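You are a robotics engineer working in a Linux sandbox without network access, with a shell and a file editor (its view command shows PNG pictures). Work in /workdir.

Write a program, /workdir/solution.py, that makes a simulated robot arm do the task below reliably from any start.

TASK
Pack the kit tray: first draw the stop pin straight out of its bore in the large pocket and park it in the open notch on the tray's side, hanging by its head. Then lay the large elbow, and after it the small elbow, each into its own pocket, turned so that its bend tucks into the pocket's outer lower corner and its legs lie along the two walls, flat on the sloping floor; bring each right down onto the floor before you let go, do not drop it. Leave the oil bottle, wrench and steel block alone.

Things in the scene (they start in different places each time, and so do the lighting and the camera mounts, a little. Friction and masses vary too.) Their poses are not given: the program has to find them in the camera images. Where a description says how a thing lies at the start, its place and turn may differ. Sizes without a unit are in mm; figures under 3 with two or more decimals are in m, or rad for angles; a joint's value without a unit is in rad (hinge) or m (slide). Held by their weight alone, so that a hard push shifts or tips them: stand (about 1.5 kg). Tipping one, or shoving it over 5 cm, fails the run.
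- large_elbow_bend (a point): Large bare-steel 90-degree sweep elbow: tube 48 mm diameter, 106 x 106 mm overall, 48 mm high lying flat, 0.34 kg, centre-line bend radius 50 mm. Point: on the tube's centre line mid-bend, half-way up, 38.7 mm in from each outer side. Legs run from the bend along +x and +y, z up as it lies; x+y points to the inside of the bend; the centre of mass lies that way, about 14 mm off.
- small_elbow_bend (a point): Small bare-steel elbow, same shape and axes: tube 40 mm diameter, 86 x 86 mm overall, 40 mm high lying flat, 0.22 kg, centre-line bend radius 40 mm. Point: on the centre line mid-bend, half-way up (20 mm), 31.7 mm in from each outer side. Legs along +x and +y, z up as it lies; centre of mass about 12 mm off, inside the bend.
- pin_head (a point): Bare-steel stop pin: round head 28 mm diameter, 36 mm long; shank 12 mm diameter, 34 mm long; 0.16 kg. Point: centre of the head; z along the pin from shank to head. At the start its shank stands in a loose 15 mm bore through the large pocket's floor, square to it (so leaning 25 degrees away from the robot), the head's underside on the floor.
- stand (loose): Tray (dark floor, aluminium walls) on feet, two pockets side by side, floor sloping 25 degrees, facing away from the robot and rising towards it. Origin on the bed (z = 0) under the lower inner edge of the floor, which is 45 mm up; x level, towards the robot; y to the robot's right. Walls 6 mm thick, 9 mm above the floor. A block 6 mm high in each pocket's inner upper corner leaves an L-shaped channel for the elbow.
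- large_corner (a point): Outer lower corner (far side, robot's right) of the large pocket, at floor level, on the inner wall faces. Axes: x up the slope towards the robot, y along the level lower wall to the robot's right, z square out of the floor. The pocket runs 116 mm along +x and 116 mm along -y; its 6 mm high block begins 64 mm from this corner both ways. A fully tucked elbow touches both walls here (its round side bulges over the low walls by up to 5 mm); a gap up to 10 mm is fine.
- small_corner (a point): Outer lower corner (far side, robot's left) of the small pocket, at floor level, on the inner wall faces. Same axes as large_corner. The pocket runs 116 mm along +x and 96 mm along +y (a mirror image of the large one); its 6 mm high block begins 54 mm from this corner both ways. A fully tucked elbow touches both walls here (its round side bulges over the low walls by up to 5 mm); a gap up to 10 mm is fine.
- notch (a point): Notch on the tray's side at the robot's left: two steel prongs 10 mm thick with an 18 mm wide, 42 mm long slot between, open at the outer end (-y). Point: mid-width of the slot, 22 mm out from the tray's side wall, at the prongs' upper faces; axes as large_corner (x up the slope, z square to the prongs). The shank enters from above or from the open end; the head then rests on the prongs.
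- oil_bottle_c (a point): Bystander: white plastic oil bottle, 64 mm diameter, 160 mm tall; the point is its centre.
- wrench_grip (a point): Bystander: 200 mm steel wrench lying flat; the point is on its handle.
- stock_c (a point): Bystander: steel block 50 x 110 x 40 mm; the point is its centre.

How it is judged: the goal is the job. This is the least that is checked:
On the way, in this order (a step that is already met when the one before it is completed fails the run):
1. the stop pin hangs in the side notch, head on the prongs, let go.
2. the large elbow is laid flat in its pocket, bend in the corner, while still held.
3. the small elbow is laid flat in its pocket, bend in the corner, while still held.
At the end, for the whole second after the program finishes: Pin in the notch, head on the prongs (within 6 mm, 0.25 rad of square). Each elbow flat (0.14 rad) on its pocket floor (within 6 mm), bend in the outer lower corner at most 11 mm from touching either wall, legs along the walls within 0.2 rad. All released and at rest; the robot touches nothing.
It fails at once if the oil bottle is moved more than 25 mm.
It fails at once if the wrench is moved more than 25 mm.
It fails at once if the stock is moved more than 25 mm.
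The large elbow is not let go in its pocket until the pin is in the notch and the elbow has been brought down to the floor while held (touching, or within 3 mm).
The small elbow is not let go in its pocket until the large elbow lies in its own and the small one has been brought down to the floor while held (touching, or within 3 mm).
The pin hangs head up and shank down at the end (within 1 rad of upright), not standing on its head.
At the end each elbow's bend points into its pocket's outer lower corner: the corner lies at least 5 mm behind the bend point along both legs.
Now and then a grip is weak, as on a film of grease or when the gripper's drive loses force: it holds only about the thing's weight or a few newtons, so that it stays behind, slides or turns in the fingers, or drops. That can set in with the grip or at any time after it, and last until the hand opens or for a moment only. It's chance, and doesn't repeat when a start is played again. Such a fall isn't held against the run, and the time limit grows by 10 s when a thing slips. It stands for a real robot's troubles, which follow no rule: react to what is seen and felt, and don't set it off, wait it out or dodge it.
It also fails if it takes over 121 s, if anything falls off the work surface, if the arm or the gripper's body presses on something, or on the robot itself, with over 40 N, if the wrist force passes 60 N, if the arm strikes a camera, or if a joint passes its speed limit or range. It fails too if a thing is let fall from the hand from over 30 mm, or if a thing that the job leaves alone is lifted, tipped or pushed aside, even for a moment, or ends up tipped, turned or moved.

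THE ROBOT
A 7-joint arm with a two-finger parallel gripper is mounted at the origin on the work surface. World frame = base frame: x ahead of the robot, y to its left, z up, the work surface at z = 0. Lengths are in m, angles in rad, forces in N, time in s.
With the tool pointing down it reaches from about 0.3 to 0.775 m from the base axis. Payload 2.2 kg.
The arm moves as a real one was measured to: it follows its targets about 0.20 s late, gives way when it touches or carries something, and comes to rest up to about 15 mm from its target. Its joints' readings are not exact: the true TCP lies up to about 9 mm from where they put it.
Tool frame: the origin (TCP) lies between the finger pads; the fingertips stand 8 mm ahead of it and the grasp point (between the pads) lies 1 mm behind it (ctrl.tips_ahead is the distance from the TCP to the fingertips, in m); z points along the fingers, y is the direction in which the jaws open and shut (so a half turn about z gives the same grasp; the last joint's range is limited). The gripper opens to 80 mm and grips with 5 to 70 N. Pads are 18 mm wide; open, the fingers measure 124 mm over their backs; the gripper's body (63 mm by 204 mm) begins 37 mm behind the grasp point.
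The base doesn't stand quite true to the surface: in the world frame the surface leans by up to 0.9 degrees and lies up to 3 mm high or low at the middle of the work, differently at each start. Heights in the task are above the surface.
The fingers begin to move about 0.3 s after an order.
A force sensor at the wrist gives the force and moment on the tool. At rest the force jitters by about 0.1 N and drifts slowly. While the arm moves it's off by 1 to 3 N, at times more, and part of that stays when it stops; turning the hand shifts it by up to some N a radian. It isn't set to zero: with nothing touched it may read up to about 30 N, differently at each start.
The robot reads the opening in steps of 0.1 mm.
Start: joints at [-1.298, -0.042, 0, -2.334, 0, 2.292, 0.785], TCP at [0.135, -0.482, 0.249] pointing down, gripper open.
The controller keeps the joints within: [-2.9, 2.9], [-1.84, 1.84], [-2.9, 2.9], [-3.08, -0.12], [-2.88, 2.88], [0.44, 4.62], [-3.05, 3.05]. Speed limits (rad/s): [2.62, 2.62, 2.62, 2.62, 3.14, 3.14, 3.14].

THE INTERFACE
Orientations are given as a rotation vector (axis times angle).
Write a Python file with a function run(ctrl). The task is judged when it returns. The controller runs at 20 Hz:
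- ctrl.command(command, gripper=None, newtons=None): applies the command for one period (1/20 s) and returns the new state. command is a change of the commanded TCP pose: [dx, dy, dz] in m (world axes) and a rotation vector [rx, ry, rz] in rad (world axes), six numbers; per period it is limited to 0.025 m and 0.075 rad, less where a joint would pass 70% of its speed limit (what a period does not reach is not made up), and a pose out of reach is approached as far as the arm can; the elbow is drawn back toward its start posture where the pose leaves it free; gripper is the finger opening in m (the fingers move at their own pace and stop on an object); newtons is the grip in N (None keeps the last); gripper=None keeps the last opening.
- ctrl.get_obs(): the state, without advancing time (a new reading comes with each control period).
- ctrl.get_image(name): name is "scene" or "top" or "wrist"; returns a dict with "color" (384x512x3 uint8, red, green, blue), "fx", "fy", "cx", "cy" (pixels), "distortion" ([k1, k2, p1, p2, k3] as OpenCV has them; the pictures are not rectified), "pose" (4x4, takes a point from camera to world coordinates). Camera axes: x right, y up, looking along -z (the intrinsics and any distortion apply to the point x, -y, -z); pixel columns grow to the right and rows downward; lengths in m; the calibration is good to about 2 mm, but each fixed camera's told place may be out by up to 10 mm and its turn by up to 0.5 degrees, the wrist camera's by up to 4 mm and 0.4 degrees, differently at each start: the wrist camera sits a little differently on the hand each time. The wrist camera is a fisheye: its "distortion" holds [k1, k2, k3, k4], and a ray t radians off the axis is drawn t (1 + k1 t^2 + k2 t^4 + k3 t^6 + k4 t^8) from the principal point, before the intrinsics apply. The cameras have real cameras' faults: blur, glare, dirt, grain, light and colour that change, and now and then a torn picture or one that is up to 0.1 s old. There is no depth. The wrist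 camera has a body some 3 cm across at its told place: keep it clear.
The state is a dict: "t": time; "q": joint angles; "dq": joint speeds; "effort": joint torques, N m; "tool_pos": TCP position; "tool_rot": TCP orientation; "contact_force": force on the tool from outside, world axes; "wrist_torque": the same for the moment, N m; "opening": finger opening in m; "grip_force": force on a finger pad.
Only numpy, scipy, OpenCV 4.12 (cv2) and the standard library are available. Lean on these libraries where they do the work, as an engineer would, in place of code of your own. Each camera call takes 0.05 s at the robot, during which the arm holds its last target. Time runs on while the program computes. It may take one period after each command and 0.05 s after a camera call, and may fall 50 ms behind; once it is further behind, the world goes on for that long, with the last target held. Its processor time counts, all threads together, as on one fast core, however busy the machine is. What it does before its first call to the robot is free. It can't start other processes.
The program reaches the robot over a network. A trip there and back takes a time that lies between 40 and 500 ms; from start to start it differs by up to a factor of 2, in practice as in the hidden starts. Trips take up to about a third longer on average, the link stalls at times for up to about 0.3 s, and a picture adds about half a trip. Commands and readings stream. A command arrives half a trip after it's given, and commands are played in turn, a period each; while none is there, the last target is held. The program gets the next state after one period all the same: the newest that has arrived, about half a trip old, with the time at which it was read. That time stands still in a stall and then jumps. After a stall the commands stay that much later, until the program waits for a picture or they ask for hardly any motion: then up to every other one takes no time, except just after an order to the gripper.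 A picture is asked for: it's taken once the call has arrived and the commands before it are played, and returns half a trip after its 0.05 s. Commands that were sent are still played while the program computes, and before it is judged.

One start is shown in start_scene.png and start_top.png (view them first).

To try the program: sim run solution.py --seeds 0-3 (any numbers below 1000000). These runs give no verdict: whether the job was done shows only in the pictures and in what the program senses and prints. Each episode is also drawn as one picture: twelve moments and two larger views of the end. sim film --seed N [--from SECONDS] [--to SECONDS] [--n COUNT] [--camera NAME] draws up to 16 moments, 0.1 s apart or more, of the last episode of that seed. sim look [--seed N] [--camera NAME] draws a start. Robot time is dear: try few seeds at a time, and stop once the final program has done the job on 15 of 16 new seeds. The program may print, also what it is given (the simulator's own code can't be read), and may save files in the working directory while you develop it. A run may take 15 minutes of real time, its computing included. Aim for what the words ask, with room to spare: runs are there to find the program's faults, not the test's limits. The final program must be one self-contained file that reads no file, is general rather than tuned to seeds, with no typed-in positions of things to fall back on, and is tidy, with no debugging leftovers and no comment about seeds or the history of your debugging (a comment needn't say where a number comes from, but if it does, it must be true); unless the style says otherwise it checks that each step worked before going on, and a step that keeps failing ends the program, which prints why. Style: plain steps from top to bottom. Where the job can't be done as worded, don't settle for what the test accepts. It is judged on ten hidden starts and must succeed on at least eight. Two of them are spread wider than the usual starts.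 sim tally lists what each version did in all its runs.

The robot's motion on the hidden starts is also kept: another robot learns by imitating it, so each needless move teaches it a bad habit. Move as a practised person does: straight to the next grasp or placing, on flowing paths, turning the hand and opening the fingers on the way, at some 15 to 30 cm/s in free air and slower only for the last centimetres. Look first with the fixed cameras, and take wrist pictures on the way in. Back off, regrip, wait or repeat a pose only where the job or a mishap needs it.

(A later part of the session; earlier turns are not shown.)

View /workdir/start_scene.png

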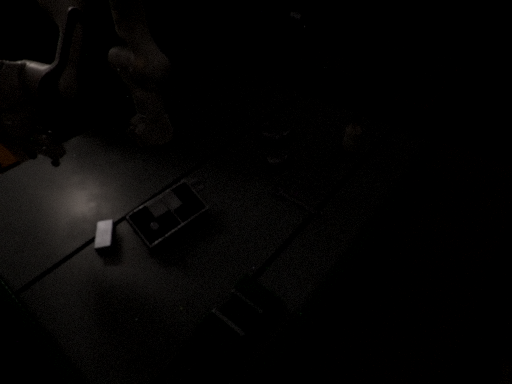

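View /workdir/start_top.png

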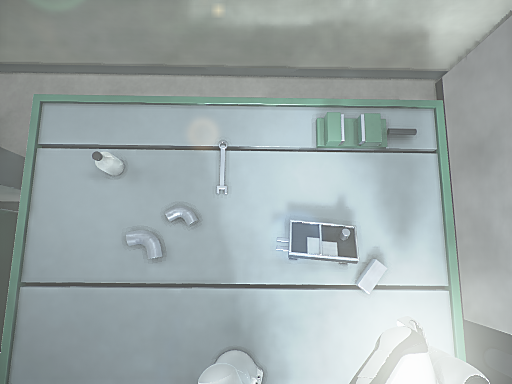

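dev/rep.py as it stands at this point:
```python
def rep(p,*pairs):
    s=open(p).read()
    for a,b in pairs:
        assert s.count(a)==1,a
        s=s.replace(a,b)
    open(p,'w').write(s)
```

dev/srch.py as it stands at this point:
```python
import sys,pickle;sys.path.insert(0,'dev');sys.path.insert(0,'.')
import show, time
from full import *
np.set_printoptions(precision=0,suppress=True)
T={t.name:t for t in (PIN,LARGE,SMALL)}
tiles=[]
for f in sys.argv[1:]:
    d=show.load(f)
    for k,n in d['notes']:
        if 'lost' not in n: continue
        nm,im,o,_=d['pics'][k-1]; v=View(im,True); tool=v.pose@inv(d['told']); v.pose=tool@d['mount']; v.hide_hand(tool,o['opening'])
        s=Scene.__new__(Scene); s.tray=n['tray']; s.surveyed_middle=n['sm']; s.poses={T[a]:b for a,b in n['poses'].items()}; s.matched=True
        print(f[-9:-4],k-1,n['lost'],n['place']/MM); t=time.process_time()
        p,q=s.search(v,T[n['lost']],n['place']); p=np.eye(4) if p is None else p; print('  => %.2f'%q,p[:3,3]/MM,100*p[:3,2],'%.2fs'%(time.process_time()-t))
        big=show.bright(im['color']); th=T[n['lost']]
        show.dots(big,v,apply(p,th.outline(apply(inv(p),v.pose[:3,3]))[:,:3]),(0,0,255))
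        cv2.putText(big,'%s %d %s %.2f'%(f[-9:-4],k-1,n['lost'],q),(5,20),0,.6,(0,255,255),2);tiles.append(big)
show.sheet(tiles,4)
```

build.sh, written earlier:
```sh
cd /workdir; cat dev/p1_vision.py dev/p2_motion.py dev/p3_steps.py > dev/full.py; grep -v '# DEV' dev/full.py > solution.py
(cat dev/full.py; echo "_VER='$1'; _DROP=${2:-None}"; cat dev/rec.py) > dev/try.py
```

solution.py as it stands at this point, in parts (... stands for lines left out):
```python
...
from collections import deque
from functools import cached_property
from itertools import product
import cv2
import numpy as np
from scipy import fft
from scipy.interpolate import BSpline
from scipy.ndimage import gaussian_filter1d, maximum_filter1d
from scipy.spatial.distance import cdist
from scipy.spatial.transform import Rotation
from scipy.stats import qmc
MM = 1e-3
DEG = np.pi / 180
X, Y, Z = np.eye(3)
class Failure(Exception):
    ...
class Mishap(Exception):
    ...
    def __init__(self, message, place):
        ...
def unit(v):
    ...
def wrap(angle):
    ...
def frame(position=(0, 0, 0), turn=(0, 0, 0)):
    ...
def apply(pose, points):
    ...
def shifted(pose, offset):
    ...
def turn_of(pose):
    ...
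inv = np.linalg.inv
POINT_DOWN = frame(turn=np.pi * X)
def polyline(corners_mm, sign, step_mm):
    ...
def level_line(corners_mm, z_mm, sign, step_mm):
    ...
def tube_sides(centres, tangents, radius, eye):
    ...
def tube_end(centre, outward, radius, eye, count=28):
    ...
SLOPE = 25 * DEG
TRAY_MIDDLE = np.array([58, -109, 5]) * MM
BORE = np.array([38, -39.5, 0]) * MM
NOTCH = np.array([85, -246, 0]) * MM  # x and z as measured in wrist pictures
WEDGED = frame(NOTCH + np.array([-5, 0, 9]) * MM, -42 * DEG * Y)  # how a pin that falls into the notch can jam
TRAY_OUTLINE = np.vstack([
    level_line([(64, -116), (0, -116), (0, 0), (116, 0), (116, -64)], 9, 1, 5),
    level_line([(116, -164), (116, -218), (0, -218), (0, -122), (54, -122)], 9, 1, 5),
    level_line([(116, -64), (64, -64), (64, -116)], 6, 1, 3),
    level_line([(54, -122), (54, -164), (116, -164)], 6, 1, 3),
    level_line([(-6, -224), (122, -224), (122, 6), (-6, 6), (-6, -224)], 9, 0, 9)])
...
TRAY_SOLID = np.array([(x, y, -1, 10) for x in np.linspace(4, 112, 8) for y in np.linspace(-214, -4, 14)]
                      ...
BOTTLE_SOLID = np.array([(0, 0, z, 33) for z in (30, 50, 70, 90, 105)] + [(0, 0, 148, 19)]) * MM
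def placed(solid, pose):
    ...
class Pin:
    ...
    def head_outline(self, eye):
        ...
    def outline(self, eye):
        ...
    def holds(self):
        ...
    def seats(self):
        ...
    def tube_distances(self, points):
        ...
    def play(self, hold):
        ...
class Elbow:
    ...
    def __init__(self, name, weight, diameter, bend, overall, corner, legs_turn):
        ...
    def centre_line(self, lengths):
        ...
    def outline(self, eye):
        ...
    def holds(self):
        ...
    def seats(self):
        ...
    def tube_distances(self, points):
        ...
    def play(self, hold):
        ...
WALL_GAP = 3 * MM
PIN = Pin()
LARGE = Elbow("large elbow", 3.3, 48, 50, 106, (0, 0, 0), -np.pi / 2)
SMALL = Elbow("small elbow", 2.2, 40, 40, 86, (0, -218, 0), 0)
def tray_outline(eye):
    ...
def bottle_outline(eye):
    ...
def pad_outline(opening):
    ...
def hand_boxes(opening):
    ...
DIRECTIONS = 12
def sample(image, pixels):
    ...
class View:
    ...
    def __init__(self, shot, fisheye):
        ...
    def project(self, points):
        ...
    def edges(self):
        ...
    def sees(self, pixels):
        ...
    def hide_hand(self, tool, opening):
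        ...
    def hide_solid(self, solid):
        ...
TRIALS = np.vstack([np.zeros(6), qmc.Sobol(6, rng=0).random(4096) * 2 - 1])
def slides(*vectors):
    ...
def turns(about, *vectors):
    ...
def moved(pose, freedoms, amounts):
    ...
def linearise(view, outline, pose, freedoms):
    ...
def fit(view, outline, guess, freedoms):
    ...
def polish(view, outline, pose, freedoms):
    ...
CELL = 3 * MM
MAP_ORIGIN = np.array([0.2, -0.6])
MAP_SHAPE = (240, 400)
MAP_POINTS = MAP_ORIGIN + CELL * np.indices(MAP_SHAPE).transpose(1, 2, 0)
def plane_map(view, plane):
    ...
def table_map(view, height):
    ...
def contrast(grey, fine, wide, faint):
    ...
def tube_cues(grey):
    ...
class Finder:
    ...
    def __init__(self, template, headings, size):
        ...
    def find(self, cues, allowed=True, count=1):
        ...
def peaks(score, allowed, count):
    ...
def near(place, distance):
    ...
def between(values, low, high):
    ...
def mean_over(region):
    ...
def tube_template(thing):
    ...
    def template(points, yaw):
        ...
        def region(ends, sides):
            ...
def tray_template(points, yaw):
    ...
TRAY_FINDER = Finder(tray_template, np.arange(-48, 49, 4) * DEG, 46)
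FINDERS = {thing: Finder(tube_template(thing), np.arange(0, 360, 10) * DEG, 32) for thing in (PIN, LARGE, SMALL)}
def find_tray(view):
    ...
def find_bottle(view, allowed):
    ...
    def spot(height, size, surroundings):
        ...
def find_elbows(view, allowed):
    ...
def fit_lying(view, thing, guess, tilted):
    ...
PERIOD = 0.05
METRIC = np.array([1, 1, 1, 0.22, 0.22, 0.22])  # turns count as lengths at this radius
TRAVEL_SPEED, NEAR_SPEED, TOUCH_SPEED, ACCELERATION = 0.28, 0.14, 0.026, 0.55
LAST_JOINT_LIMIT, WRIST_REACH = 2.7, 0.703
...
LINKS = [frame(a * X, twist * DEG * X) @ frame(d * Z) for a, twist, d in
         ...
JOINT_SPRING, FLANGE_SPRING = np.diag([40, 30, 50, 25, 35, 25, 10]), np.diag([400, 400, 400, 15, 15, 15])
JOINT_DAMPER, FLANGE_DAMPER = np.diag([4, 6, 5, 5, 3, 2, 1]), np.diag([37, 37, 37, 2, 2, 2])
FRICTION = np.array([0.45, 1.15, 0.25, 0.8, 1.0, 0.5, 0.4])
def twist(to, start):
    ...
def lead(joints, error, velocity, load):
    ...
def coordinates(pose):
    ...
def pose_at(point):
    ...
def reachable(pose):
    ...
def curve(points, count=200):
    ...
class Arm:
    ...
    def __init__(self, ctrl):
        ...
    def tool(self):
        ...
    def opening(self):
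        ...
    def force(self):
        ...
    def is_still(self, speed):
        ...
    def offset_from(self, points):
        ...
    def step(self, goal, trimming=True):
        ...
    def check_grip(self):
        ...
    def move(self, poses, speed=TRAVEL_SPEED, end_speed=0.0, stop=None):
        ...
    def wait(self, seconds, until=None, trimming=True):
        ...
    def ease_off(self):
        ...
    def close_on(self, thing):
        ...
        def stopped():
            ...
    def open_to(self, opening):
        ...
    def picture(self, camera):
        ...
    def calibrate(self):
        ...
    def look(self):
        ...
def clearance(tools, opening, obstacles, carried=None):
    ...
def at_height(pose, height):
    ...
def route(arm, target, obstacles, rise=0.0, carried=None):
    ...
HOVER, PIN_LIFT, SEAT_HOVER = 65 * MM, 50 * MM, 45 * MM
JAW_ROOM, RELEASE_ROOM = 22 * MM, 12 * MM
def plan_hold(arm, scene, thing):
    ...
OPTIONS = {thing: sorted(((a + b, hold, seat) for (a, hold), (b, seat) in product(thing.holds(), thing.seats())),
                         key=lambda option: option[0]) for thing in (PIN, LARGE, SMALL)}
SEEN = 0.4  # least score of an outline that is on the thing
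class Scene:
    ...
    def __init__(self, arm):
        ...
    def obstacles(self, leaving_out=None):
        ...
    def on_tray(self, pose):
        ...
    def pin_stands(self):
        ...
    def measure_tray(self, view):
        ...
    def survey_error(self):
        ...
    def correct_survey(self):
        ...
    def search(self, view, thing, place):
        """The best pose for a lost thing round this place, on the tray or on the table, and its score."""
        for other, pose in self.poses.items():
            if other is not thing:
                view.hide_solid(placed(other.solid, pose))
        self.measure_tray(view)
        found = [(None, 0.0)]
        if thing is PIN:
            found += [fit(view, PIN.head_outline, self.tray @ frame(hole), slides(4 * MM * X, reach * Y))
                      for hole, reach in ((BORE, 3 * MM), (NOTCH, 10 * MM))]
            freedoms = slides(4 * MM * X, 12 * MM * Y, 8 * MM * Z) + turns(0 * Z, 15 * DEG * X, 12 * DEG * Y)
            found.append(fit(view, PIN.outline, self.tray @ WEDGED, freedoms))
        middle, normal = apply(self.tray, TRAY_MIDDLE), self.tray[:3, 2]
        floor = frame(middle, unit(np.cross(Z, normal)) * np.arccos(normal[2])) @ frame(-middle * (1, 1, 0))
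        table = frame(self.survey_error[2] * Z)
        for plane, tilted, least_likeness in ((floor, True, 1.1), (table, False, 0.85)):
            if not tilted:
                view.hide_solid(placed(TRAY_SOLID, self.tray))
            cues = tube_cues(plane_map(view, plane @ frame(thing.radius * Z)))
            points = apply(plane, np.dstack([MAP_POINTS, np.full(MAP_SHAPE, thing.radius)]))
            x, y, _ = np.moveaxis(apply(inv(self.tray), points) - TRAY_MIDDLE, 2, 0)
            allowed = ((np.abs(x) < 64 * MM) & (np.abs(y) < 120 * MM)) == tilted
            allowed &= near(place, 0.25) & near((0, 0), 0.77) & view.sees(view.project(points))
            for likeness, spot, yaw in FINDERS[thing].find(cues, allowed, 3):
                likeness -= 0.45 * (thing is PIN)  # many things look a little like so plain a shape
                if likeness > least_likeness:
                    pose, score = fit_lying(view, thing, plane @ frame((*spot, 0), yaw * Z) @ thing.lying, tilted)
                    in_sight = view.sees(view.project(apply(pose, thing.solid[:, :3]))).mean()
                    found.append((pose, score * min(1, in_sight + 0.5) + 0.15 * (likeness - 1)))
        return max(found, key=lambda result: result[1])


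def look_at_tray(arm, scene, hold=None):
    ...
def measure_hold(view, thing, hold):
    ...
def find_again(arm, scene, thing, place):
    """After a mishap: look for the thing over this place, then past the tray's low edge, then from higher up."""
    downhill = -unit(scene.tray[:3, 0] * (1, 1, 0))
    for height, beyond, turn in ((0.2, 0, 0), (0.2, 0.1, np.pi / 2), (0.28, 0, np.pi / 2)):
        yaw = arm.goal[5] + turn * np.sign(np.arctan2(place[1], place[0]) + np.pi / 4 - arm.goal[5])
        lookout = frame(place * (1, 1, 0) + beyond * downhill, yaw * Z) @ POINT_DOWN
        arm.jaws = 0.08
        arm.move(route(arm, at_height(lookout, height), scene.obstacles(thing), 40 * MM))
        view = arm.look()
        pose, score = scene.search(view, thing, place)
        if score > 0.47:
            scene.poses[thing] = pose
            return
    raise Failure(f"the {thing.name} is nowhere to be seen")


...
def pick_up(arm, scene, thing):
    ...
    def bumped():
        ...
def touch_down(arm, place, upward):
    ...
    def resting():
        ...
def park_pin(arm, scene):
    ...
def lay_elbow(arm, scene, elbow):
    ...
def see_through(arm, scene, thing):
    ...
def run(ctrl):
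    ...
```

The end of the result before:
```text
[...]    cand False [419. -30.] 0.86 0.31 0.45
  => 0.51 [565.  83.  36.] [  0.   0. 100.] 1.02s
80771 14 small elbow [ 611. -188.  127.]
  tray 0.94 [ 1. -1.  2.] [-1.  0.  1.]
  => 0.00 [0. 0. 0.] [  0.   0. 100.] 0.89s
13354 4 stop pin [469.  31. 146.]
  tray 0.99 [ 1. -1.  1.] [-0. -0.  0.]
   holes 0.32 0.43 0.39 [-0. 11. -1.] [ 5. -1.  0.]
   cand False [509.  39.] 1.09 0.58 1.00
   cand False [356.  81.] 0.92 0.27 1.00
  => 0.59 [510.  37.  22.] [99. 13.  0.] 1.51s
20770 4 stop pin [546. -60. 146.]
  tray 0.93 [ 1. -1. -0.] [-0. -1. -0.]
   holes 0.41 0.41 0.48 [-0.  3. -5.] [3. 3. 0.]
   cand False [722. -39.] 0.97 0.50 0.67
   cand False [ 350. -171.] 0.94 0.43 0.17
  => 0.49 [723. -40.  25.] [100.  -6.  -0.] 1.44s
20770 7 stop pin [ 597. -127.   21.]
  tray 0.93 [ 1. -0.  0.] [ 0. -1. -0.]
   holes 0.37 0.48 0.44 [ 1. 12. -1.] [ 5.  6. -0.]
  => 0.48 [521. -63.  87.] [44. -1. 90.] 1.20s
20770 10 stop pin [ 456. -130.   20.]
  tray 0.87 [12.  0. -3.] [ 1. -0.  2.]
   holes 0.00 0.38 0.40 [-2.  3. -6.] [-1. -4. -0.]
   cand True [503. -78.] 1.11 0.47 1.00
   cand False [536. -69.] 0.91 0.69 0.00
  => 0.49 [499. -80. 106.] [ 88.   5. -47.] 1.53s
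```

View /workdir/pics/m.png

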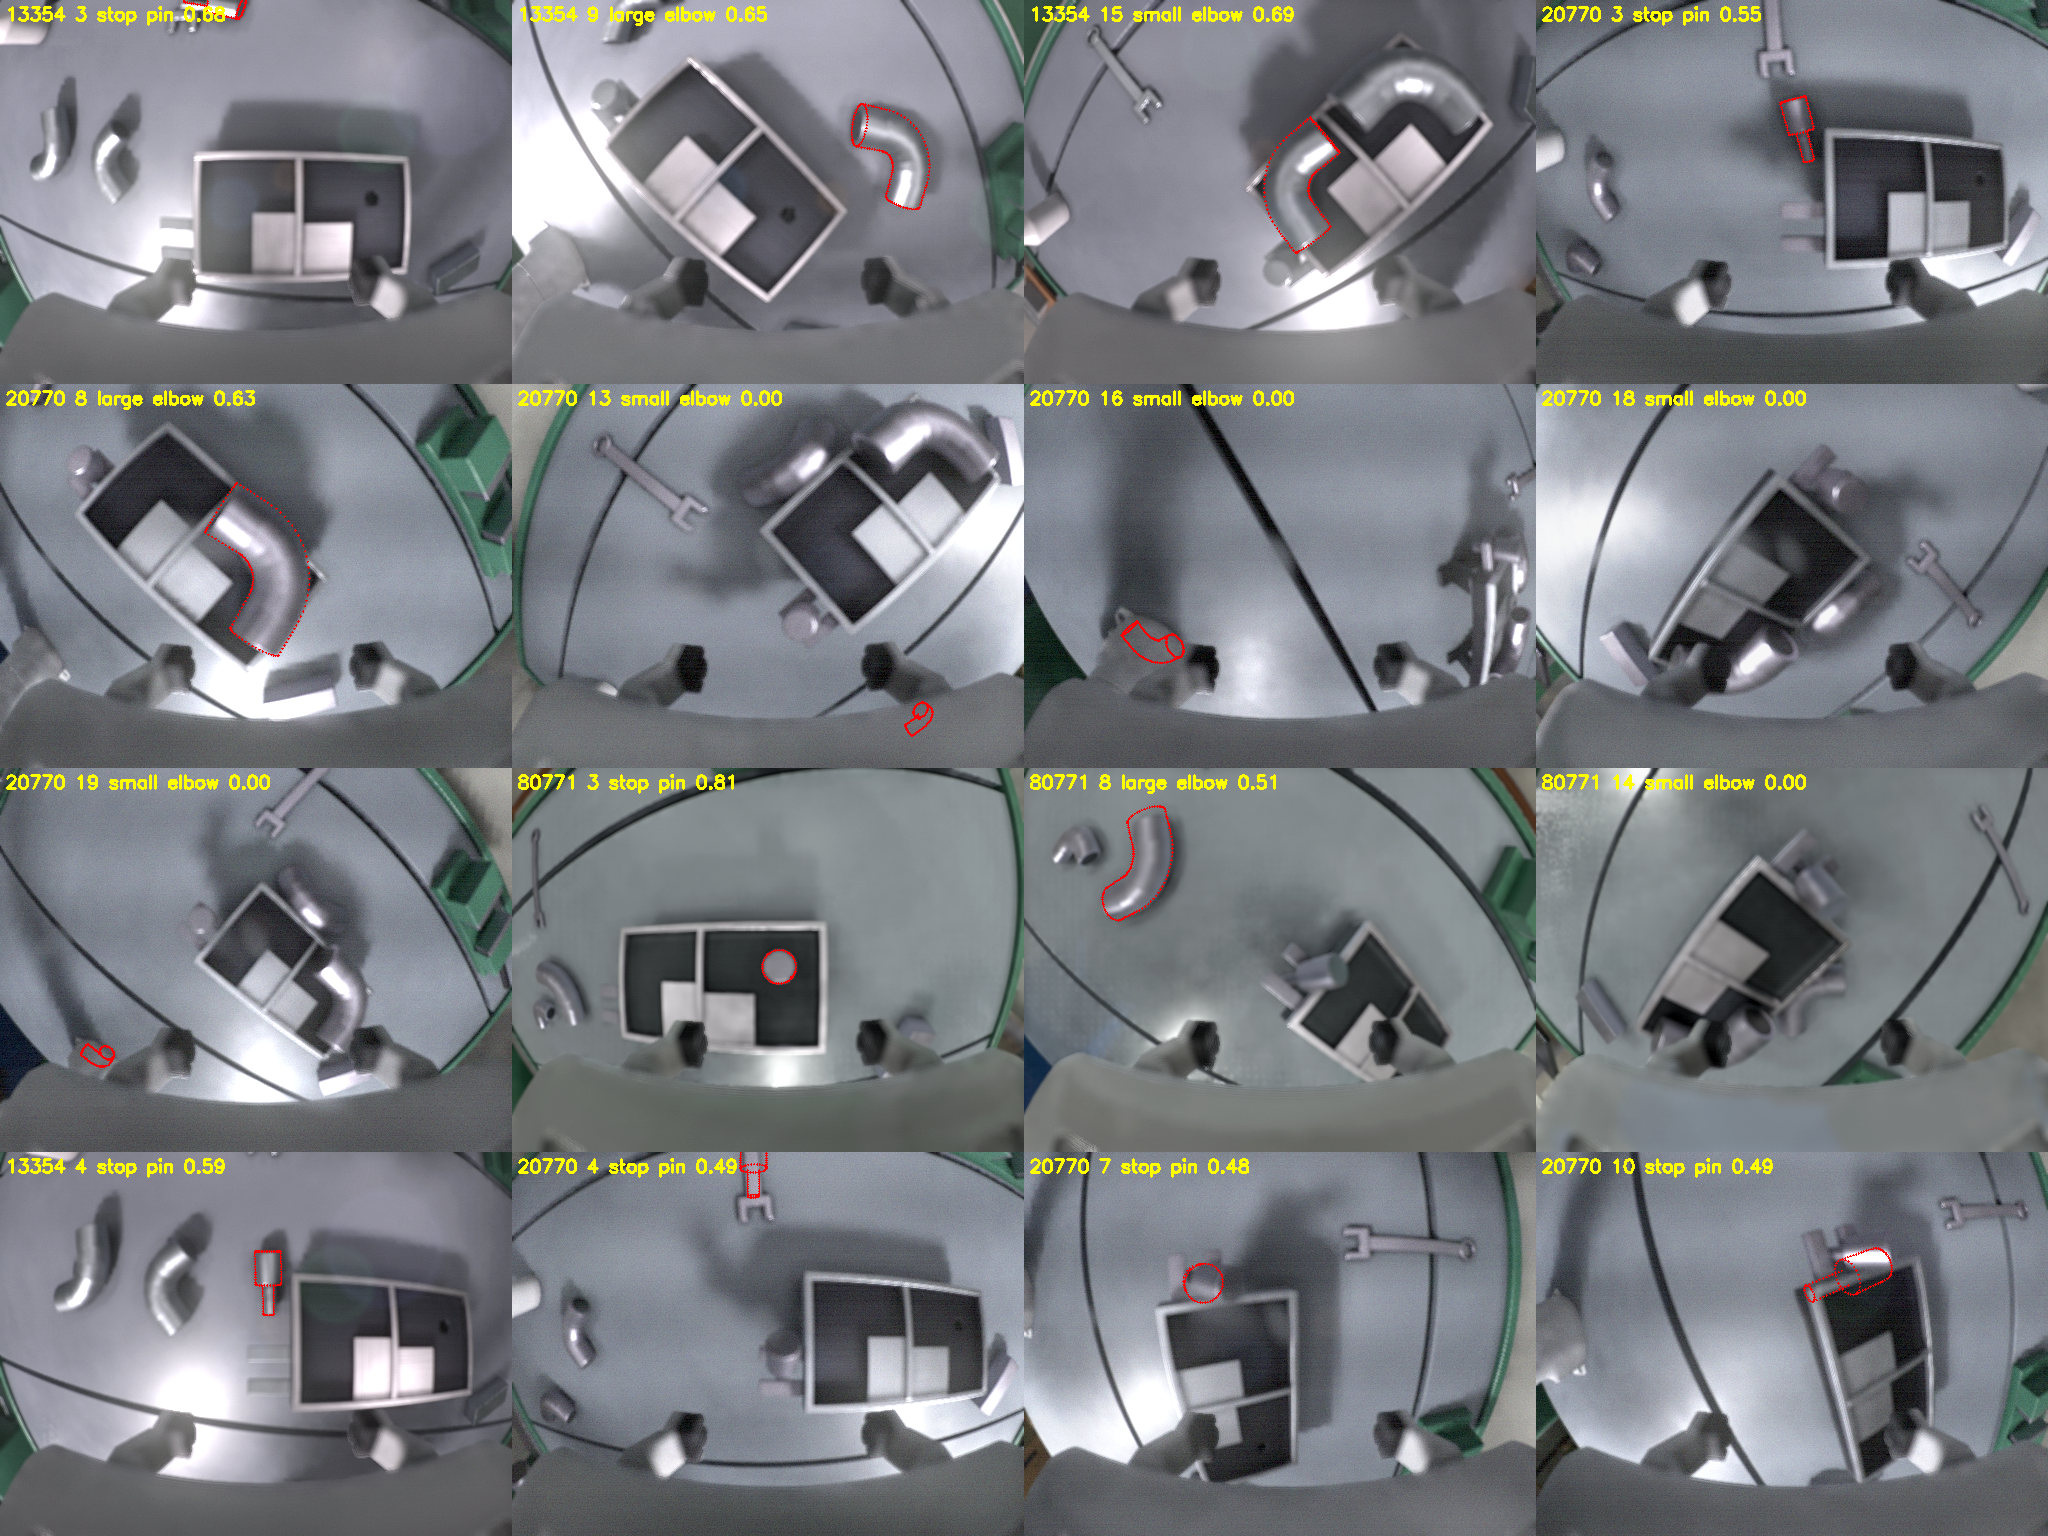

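```bash
cd /workdir && python3 - <<'E'
import sys,re;sys.path.insert(0,'dev')
from rep import rep
for p,keys in (('dev/p1_vision.py',['WEDGED']),('dev/p3_steps.py',['WEDGED','freedoms = slides(4 * MM * X, 12 * MM * Y, 8','        self.measure_tray(view)'])):
    L=[l for l in open(p) if not any(k in l for k in keys)]; open(p,'w').write(''.join(L))
rep('dev/p3_steps.py',("if score > 0.47:\n            scene.poses","if score > 0.5:\n            scene.poses"),
('raise Failure(f"the {thing.name} is nowhere to be seen")','raise Failure(f"the {thing.name} is not seen lying anywhere it could be picked up")'))
E
sh dev/build.sh f; python3 dev/srch.py data/r[de]_*.pkl | grep -v cand; python3 -m pyflakes solution.py; sed -n '/keeping track of where/,$p' solution.py
```

```text
13354 3 stop pin [510. -65. 153.]
  => 0.68 [705.  25.  16.] [-24. -97.   0.] 0.91s
13354 9 large elbow [ 519. -146.  171.]
  => 0.65 [ 658. -207.   27.] [  0.   0. 100.] 0.85s
13354 15 small elbow [500. -26.  76.]
  => 0.70 [505. -25.  80.] [35.  6. 93.] 1.13s
20770 3 stop pin [555. -62. 153.]
  => 0.57 [598. -61.  18.] [98. 18.  0.] 1.27s
20770 8 large elbow [ 557. -263.  139.]
  => 0.62 [ 568. -265.   87.] [45. -7. 89.] 1.12s
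20770 13 small elbow [566. -69. 157.]
  => 0.00 [0. 0. 0.] [  0.   0. 100.] 0.41s
20770 16 small elbow [298.  31.  26.]
  => 0.00 [0. 0. 0.] [  0.   0. 100.] 0.14s
20770 18 small elbow [ 558. -135.   82.]
  => 0.00 [0. 0. 0.] [  0.   0. 100.] 0.14s
20770 19 small elbow [ 558. -135.   82.]
  => 0.00 [0. 0. 0.] [  0.   0. 100.] 0.15s
80771 3 stop pin [ 585. -330.  105.]
  => 0.81 [ 567. -329.   70.] [42. -6. 91.] 1.07s
80771 8 large elbow [ 579. -105.  186.]
  => 0.50 [565.  84.  35.] [  0.   0. 100.] 0.85s
80771 14 small elbow [ 611. -188.  127.]
  => 0.00 [0. 0. 0.] [  0.   0. 100.] 0.41s
13354 4 stop pin [469.  31. 146.]
  => 0.59 [511.  37.  21.] [99. 12.  0.] 1.18s
20770 4 stop pin [546. -60. 146.]
  => 0.49 [724. -40.  24.] [100.  -6.  -0.] 1.26s
20770 7 stop pin [ 597. -127.   21.]
  => 0.50 [717. -40.  22.] [-100.   -1.    0.] 1.03s
20770 10 stop pin [ 456. -130.   20.]
  => 0.48 [504. -82. 112.] [-90. -27.  34.] 1.03s
# ---------------------------------------------------------------- keeping track of where things are

SEEN = 0.4  # least score of an outline that is on the thing


class Scene:
    """The poses of the tray, the bottle and the three things to be moved, as last seen."""

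    def __init__(self, arm):
        for _ in range(3):
            view = arm.picture("top")
            self.tray, tray_score = find_tray(view)
            middle = apply(self.tray, TRAY_MIDDLE)
            self.bottle, bottle_score = find_bottle(view, near((0, 0), 0.95) & ~near(middle, 0.14))
            free = near((0, 0), 0.82) & ~near(middle, 0.12) & ~near(self.bottle[:2, 3], 0.05)
            self.poses, elbow_score = find_elbows(view, free)
            self.poses[PIN], self.surveyed_middle, self.matched = self.tray @ frame(BORE), middle, False
            if tray_score > 0.85 and bottle_score > 0.35 and elbow_score > 0.85:
                return
        raise Failure("the top camera does not show the tray, the bottle and both elbows")

    def obstacles(self, leaving_out=None):
        things = [placed(thing.solid, pose) for thing, pose in self.poses.items() if thing is not leaving_out]
        return np.vstack([placed(TRAY_SOLID, self.tray), placed(BOTTLE_SOLID, self.bottle)] + things)

    def on_tray(self, pose):
        x, y, z = apply(inv(self.tray), pose[:3, 3]) / MM
        return -10 < x < 126 and -270 < y < 10 and z > -10

    def pin_stands(self):
        return self.poses[PIN][:3, 2] @ self.tray[:3, 2] > 0.9

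    def measure_tray(self, view):
        """Refit the tray, and with it what lies on it, in a wrist picture."""
        if self.matched:
            freedoms = slides(*8 * MM * np.eye(3))
        else:
            freedoms = slides(30 * MM * X, 30 * MM * Y, 20 * MM * Z) + turns(TRAY_MIDDLE, 3 * DEG * Z)
        tray = fit(view, tray_outline, self.tray, freedoms)[0]
        freedoms = slides(*6 * MM * np.eye(3)) + turns(TRAY_MIDDLE, *1.5 * DEG * np.eye(3))
        tray, quality = polish(view, tray_outline, tray, freedoms)
        if quality < 0.7:
            return False
        change = tray @ inv(self.tray)
        self.poses = {thing: change @ pose if self.on_tray(pose) else pose for thing, pose in self.poses.items()}
        self.tray, self.matched = tray, True
        return True

    @property
    def survey_error(self):
        """How far the arm finds the tray from where the top camera put it."""
        return apply(self.tray, TRAY_MIDDLE) - self.surveyed_middle

    def correct_survey(self):
        self.bottle = shifted(self.bottle, self.survey_error)
        for elbow in (LARGE, SMALL):
            self.poses[elbow] = shifted(self.poses[elbow], self.survey_error)

    def search(self, view, thing, place):
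        """The best pose for a lost thing round this place, on the tray or on the table, and its score."""
        for other, pose in self.poses.items():
            if other is not thing:
                view.hide_solid(placed(other.solid, pose))
        found = [(None, 0.0)]
        if thing is PIN:
            found += [fit(view, PIN.head_outline, self.tray @ frame(hole), slides(4 * MM * X, reach * Y))
                      for hole, reach in ((BORE, 3 * MM), (NOTCH, 10 * MM))]
        middle, normal = apply(self.tray, TRAY_MIDDLE), self.tray[:3, 2]
        floor = frame(middle, unit(np.cross(Z, normal)) * np.arccos(normal[2])) @ frame(-middle * (1, 1, 0))
        table = frame(self.survey_error[2] * Z)
        for plane, tilted, least_likeness in ((floor, True, 1.1), (table, False, 0.85)):
            if not tilted:
                view.hide_solid(placed(TRAY_SOLID, self.tray))
            cues = tube_cues(plane_map(view, plane @ frame(thing.radius * Z)))
            points = apply(plane, np.dstack([MAP_POINTS, np.full(MAP_SHAPE, thing.radius)]))
            x, y, _ = np.moveaxis(apply(inv(self.tray), points) - TRAY_MIDDLE, 2, 0)
            allowed = ((np.abs(x) < 64 * MM) & (np.abs(y) < 120 * MM)) == tilted
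            allowed &= near(place, 0.25) & near((0, 0), 0.77) & view.sees(view.project(points))
            for likeness, spot, yaw in FINDERS[thing].find(cues, allowed, 3):
                likeness -= 0.45 * (thing is PIN)  # many things look a little like so plain a shape
                if likeness > least_likeness:
                    pose, score = fit_lying(view, thing, plane @ frame((*spot, 0), yaw * Z) @ thing.lying, tilted)
                    in_sight = view.sees(view.project(apply(pose, thing.solid[:, :3]))).mean()
                    found.append((pose, score * min(1, in_sight + 0.5) + 0.15 * (likeness - 1)))
        return max(found, key=lambda result: result[1])


def look_at_tray(arm, scene, hold=None):
    """A wrist picture in which the tray has been measured."""
    for _ in range(3):
        view = arm.look()
        hand_only = view.hidden.copy()
        for thing, pose in scene.poses.items():
            if thing is arm.held:
                view.hide_solid(placed(thing.solid, view.tool @ inv(hold)))
            elif scene.matched and scene.on_tray(pose):
                view.hide_solid(placed(thing.solid, pose))
        if scene.measure_tray(view):
            view.hidden = hand_only
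            return view
    raise Failure("the wrist camera does not show the tray")


def measure_hold(view, thing, hold):
    """The tool's pose in the held thing's frame as the picture shows it, in case it has slid or turned."""
    (pose, score), (slipped, slipped_score) = (fit(view, thing.outline, view.tool @ inv(hold), freedoms)
                                               for freedoms in thing.play(hold))
    if slipped_score > score + 0.1:
        pose, score = slipped, slipped_score
    return inv(pose) @ view.tool if score > 0.48 else hold


def find_again(arm, scene, thing, place):
    """After a mishap: look for the thing over this place, then past the tray's low edge, then from higher up."""
    downhill = -unit(scene.tray[:3, 0] * (1, 1, 0))
    for height, beyond, turn in ((0.2, 0, 0), (0.2, 0.1, np.pi / 2), (0.28, 0, np.pi / 2)):
        yaw = arm.goal[5] + turn * np.sign(np.arctan2(place[1], place[0]) + np.pi / 4 - arm.goal[5])
        lookout = frame(place * (1, 1, 0) + beyond * downhill, yaw * Z) @ POINT_DOWN
        arm.jaws = 0.08
        arm.move(route(arm, at_height(lookout, height), scene.obstacles(thing), 40 * MM))
        view = arm.look()
        pose, score = scene.search(view, thing, place)
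        if score > 0.5:
            scene.poses[thing] = pose
            return
    raise Failure(f"the {thing.name} is not seen lying anywhere it could be picked up")


# ---------------------------------------------------------------- picking up and setting down

def pick_up(arm, scene, thing):
    """Go over the thing, measure it and grip it; returns the hold and the seat it is bound for."""
    standing = thing is PIN and scene.pin_stands()
    upward = scene.tray[:3, 2] if standing else Z
    arm.jaws = 2 * thing.radius + JAW_ROOM
    for _ in range(2):
        hold, seat = plan_hold(arm, scene, thing)
        expected = scene.poses[thing]
        arm.move(route(arm, at_height(shifted(expected @ hold, HOVER * upward), 0), scene.obstacles()))
        if standing:
            view = look_at_tray(arm, scene)
            pose, score = fit(view, PIN.head_outline, scene.poses[PIN], slides(3 * MM * X, 3 * MM * Y))
        else:
            pose, score = fit_lying(arm.look(), thing, expected, scene.on_tray(expected))
        if score > SEEN:
            scene.poses[thing] = pose
            if pose[:3, 2] @ expected[:3, 2] > 0:  # else the pin lies the other way round and needs another hold
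                break
    else:
        raise Mishap(f"the {thing.name} is not where it was seen", pose[:3, 3])
    pick, rest = pose @ hold, arm.force

    def bumped():
        return (arm.force - rest) @ upward > 6

    if not arm.move([shifted(pick, 38 * MM * upward), shifted(pick, 1.5 * MM * upward)], NEAR_SPEED, stop=bumped):
        arm.ease_off()
        raise Mishap(f"the fingers met something on the way down to the {thing.name}", pose[:3, 3])
    arm.close_on(thing)
    return inv(pose) @ shifted(pick, upward * (twist(arm.tool, pick)[:3] @ upward)), seat


def touch_down(arm, place, upward):
    """Lower the held thing until it rests on something; returns how far above its place that is."""
    rest = arm.force

    def resting():
        push = (arm.force - rest) @ upward
        blocked = (arm.state["tool_pos"] - arm.trail[-arm.lag][:3]) @ upward > 1.5 * MM
        return push > 7 or (push > 2 and blocked and arm.is_still(0.006))

    approach = [shifted(place, 28 * MM * upward), shifted(place, 4 * MM * upward)]
    touched = (not arm.move(approach, NEAR_SPEED, TOUCH_SPEED, resting)
               or not arm.move([shifted(place, -10 * MM * upward)], TOUCH_SPEED, TOUCH_SPEED, resting)
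               or arm.wait(arm.lag * PERIOD, resting, trimming=False)
               or not arm.move([shifted(place, -22 * MM * upward)], TOUCH_SPEED, TOUCH_SPEED, resting)
               or arm.wait(1.0, resting, trimming=False))
    height = twist(arm.tool, place)[:3] @ upward
    if not touched and height < -16 * MM:
        raise Failure(f"the {arm.held.name} meets nothing where the tray should be")
    return height


# ---------------------------------------------------------------- the steps

def park_pin(arm, scene):
    # Grip the head, and draw the shank straight out of its bore.
    hold, seat = pick_up(arm, scene, PIN)
    normal, pick = scene.tray[:3, 2], scene.poses[PIN] @ hold
    above = shifted(scene.tray @ seat @ hold, PIN_LIFT * normal)
    if scene.pin_stands():
        arm.move([shifted(pick, (PIN.shank + 2 * MM) * normal)], 0.08, 0.08)
        arm.move([at_height(shifted(pick, 64 * MM * normal), 0), shifted(above, 14 * MM * normal), above])
    else:
        arm.move(route(arm, above, scene.obstacles(PIN), 60 * MM, placed(PIN.solid, inv(hold))))

    # Lower the shank through the slot until the head rests on the prongs.
    for sideways in (0, 4 * MM, -4 * MM, 8 * MM):
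        hold = measure_hold(look_at_tray(arm, scene, hold), PIN, hold)
        normal = scene.tray[:3, 2]
        place = scene.tray @ frame(sideways * X) @ seat @ hold
        arm.move([shifted(place, (PIN.shank + 7 * MM) * normal)], NEAR_SPEED)
        arm.wait(1.2, lambda: np.linalg.norm(np.cross(twist(place, arm.tool)[:3], normal)) < 1.8 * MM)
        if touch_down(arm, place, normal) < 12 * MM:
            break
        arm.move([shifted(place, PIN_LIFT * normal)], NEAR_SPEED)
    else:
        raise Failure("the stop pin's shank will not go into the notch")

    # Let go, rise, and see that it hangs there.
    arm.open_to(2 * PIN.radius + RELEASE_ROOM)
    scene.poses[PIN] = scene.tray @ frame(NOTCH)
    arm.move([shifted(place, 45 * MM * normal)])
    for _ in range(2):
        view = look_at_tray(arm, scene)
        pose, score = fit(view, PIN.head_outline, scene.poses[PIN], slides(6 * MM * X, 6 * MM * Y))
        if score > SEEN and abs(apply(inv(scene.tray), pose[:3, 3])[1] - NOTCH[1]) < 6 * MM:
            return
    raise Mishap("the stop pin does not hang in the middle of the notch", pose[:3, 3])


def lay_elbow(arm, scene, elbow):
    # Grip it across the tube and carry it over its pocket, turning it on the way.
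    hold, seat = pick_up(arm, scene, elbow)
    above = shifted(scene.tray @ seat @ hold, SEAT_HOVER * Z)
    arm.move(route(arm, above, scene.obstacles(elbow), 50 * MM, placed(elbow.solid, inv(hold))))

    # Bring it down onto the floor. If it touches early it may hang askew: a light grip lets it settle.
    seen_hold = measure_hold(look_at_tray(arm, scene, hold), elbow, hold)
    normal, corner = scene.tray[:3, 2], scene.tray @ elbow.corner
    place = scene.tray @ seat @ (seen_hold if reachable(scene.tray @ seat @ seen_hold) else hold)
    height = touch_down(arm, place, normal)
    if height > 4 * MM:
        arm.grip = 8
        arm.move([shifted(place, -7 * MM * normal)], TOUCH_SPEED)
        arm.wait(arm.lag * PERIOD + 0.2, trimming=False)
        height = twist(arm.tool, place)[:3] @ normal

    # Slide it along the floor into the corner, so that it cannot roll askew once it is let go.
    outward = -np.sign(scene.tray[:3, 1] @ (corner[:3, 0] + corner[:3, 1]))
    push = scene.tray[:3, :3] @ (-WALL_GAP - 3 * MM, outward * (WALL_GAP + 7 * MM), height - 7 * MM)
    arm.move([shifted(place, push)], 0.05)
    arm.wait(arm.lag * PERIOD - 0.15, trimming=False)

    # Let go, rise, and see that it lies there.
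    arm.open_to(2 * elbow.radius + RELEASE_ROOM)
    scene.poses[elbow], start = scene.tray @ seat, pose_at(arm.goal)
    arm.move([shifted(start, 25 * MM * normal), at_height(place, place[2, 3] + HOVER)])
    for _ in range(2):
        view = look_at_tray(arm, scene)
        freedoms = slides(12 * MM * X, 12 * MM * Y, 3 * MM * Z) + turns(elbow.centre / 2, 15 * DEG * Z)
        pose, score = fit(view, elbow.outline, scene.poses[elbow], freedoms)
        error = inv(scene.poses[elbow]) @ pose
        if score > 0.46 and error[:2, 3].max() + WALL_GAP < 9 * MM and abs(turn_of(error)[2]) < 10 * DEG:
            break
    else:
        raise Mishap(f"the {elbow.name} does not lie in its corner", pose[:3, 3])
    if height > 6 * MM:
        raise Mishap(f"the {elbow.name} may not have been flat when it was let go", pose[:3, 3])


def see_through(arm, scene, thing):
    """Put one thing in its place, finding it again and starting over after a mishap."""
    for tries_left in (3, 2, 1, 0):
        try:
            return park_pin(arm, scene) if thing is PIN else lay_elbow(arm, scene, thing)
        except Mishap as mishap:
            print(f"{arm.state['t']:.1f} s: {mishap}")
            if not tries_left:
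                raise Failure(f"the {thing.name} could not be placed in four tries") from mishap
            find_again(arm, scene, thing, mishap.place)


def run(ctrl):
    arm = Arm(ctrl)
    try:
        scene = Scene(arm)
        arm.calibrate()
        see_through(arm, scene, PIN)
        scene.correct_survey()
        see_through(arm, scene, LARGE)
        see_through(arm, scene, SMALL)
        print("The tray is packed.")
    except Failure as failure:
        print(f"Stopped: {failure}.")
```

```bash
cd /workdir && sed -i 's/likeness -= 0.45 \*/likeness -= 0.55 */' dev/p3_steps.py && sh dev/build.sh f && python3 dev/srch.py data/r[de]_*.pkl | grep -A1 -E "stop pin" | grep -c . ; python3 dev/srch.py data/r[de]_*.pkl | grep "=>" | cut -c1-30 | tr '\n' ';'; echo; sim run solution.py --seeds 101-104
```

```text
19
  => 0.66 [705.  25.  16.] [-2;  => 0.65 [ 658. -207.   27.] ;  => 0.70 [505. -25.  80.] [35;  => 0.55 [598. -61.  18.] [98;  => 0.62 [ 568. -265.   87.] ;  => 0.00 [0. 0. 0.] [  0.   0;  => 0.00 [0. 0. 0.] [  0.   0;  => 0.00 [0. 0. 0.] [  0.   0;  => 0.00 [0. 0. 0.] [  0.   0;  => 0.81 [ 567. -329.   70.] ;  => 0.50 [565.  84.  35.] [  ;  => 0.00 [0. 0. 0.] [  0.   0;  => 0.58 [511.  37.  21.] [99;  => 0.48 [724. -40.  24.] [10;  => 0.48 [521. -63.  86.] [42;  => 0.35 [519. -61.  87.] [42;
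seed 101: ran (38.42 s, 2.77 s of it while the program computed)
  peaks (forces smoothed over 0.04 s; joint_speed as a share of its limit): {'wrist_N': 5.41, 'joint_speed': 0.35}
  printed:
    The tray is packed.
seed 102: ran (52.55 s, 3.24 s of it while the program computed)
  peaks (forces smoothed over 0.04 s; joint_speed as a share of its limit): {'wrist_N': 8.92, 'joint_speed': 0.28}
  printed:
    7.0 s: the stop pin slipped from the fingers
    13.3 s: the stop pin slipped from the fingers
    The tray is packed.
seed 103: ran (39.28 s, 2.72 s of it while the program computed)
  peaks (forces smoothed over 0.04 s; joint_speed as a share of its limit): {'wrist_N': 5.93, 'joint_speed': 0.36}
  printed:
    The tray is packed.
seed 104: ran (42.39 s, 2.46 s of it while the program computed)
  peaks (forces smoothed over 0.04 s; joint_speed as a share of its limit): {'wrist_N': 6.08, 'joint_speed': 0.41}
  printed:
    The tray is packed.
seed 101 drawn, picture: /workdir/pics/film_26_101.png
seed 102 drawn, picture: /workdir/pics/film_26_102.png
seed 103 drawn, picture: /workdir/pics/film_26_103.png
seed 104 drawn, picture: /workdir/pics/film_26_104.png
4 run
```

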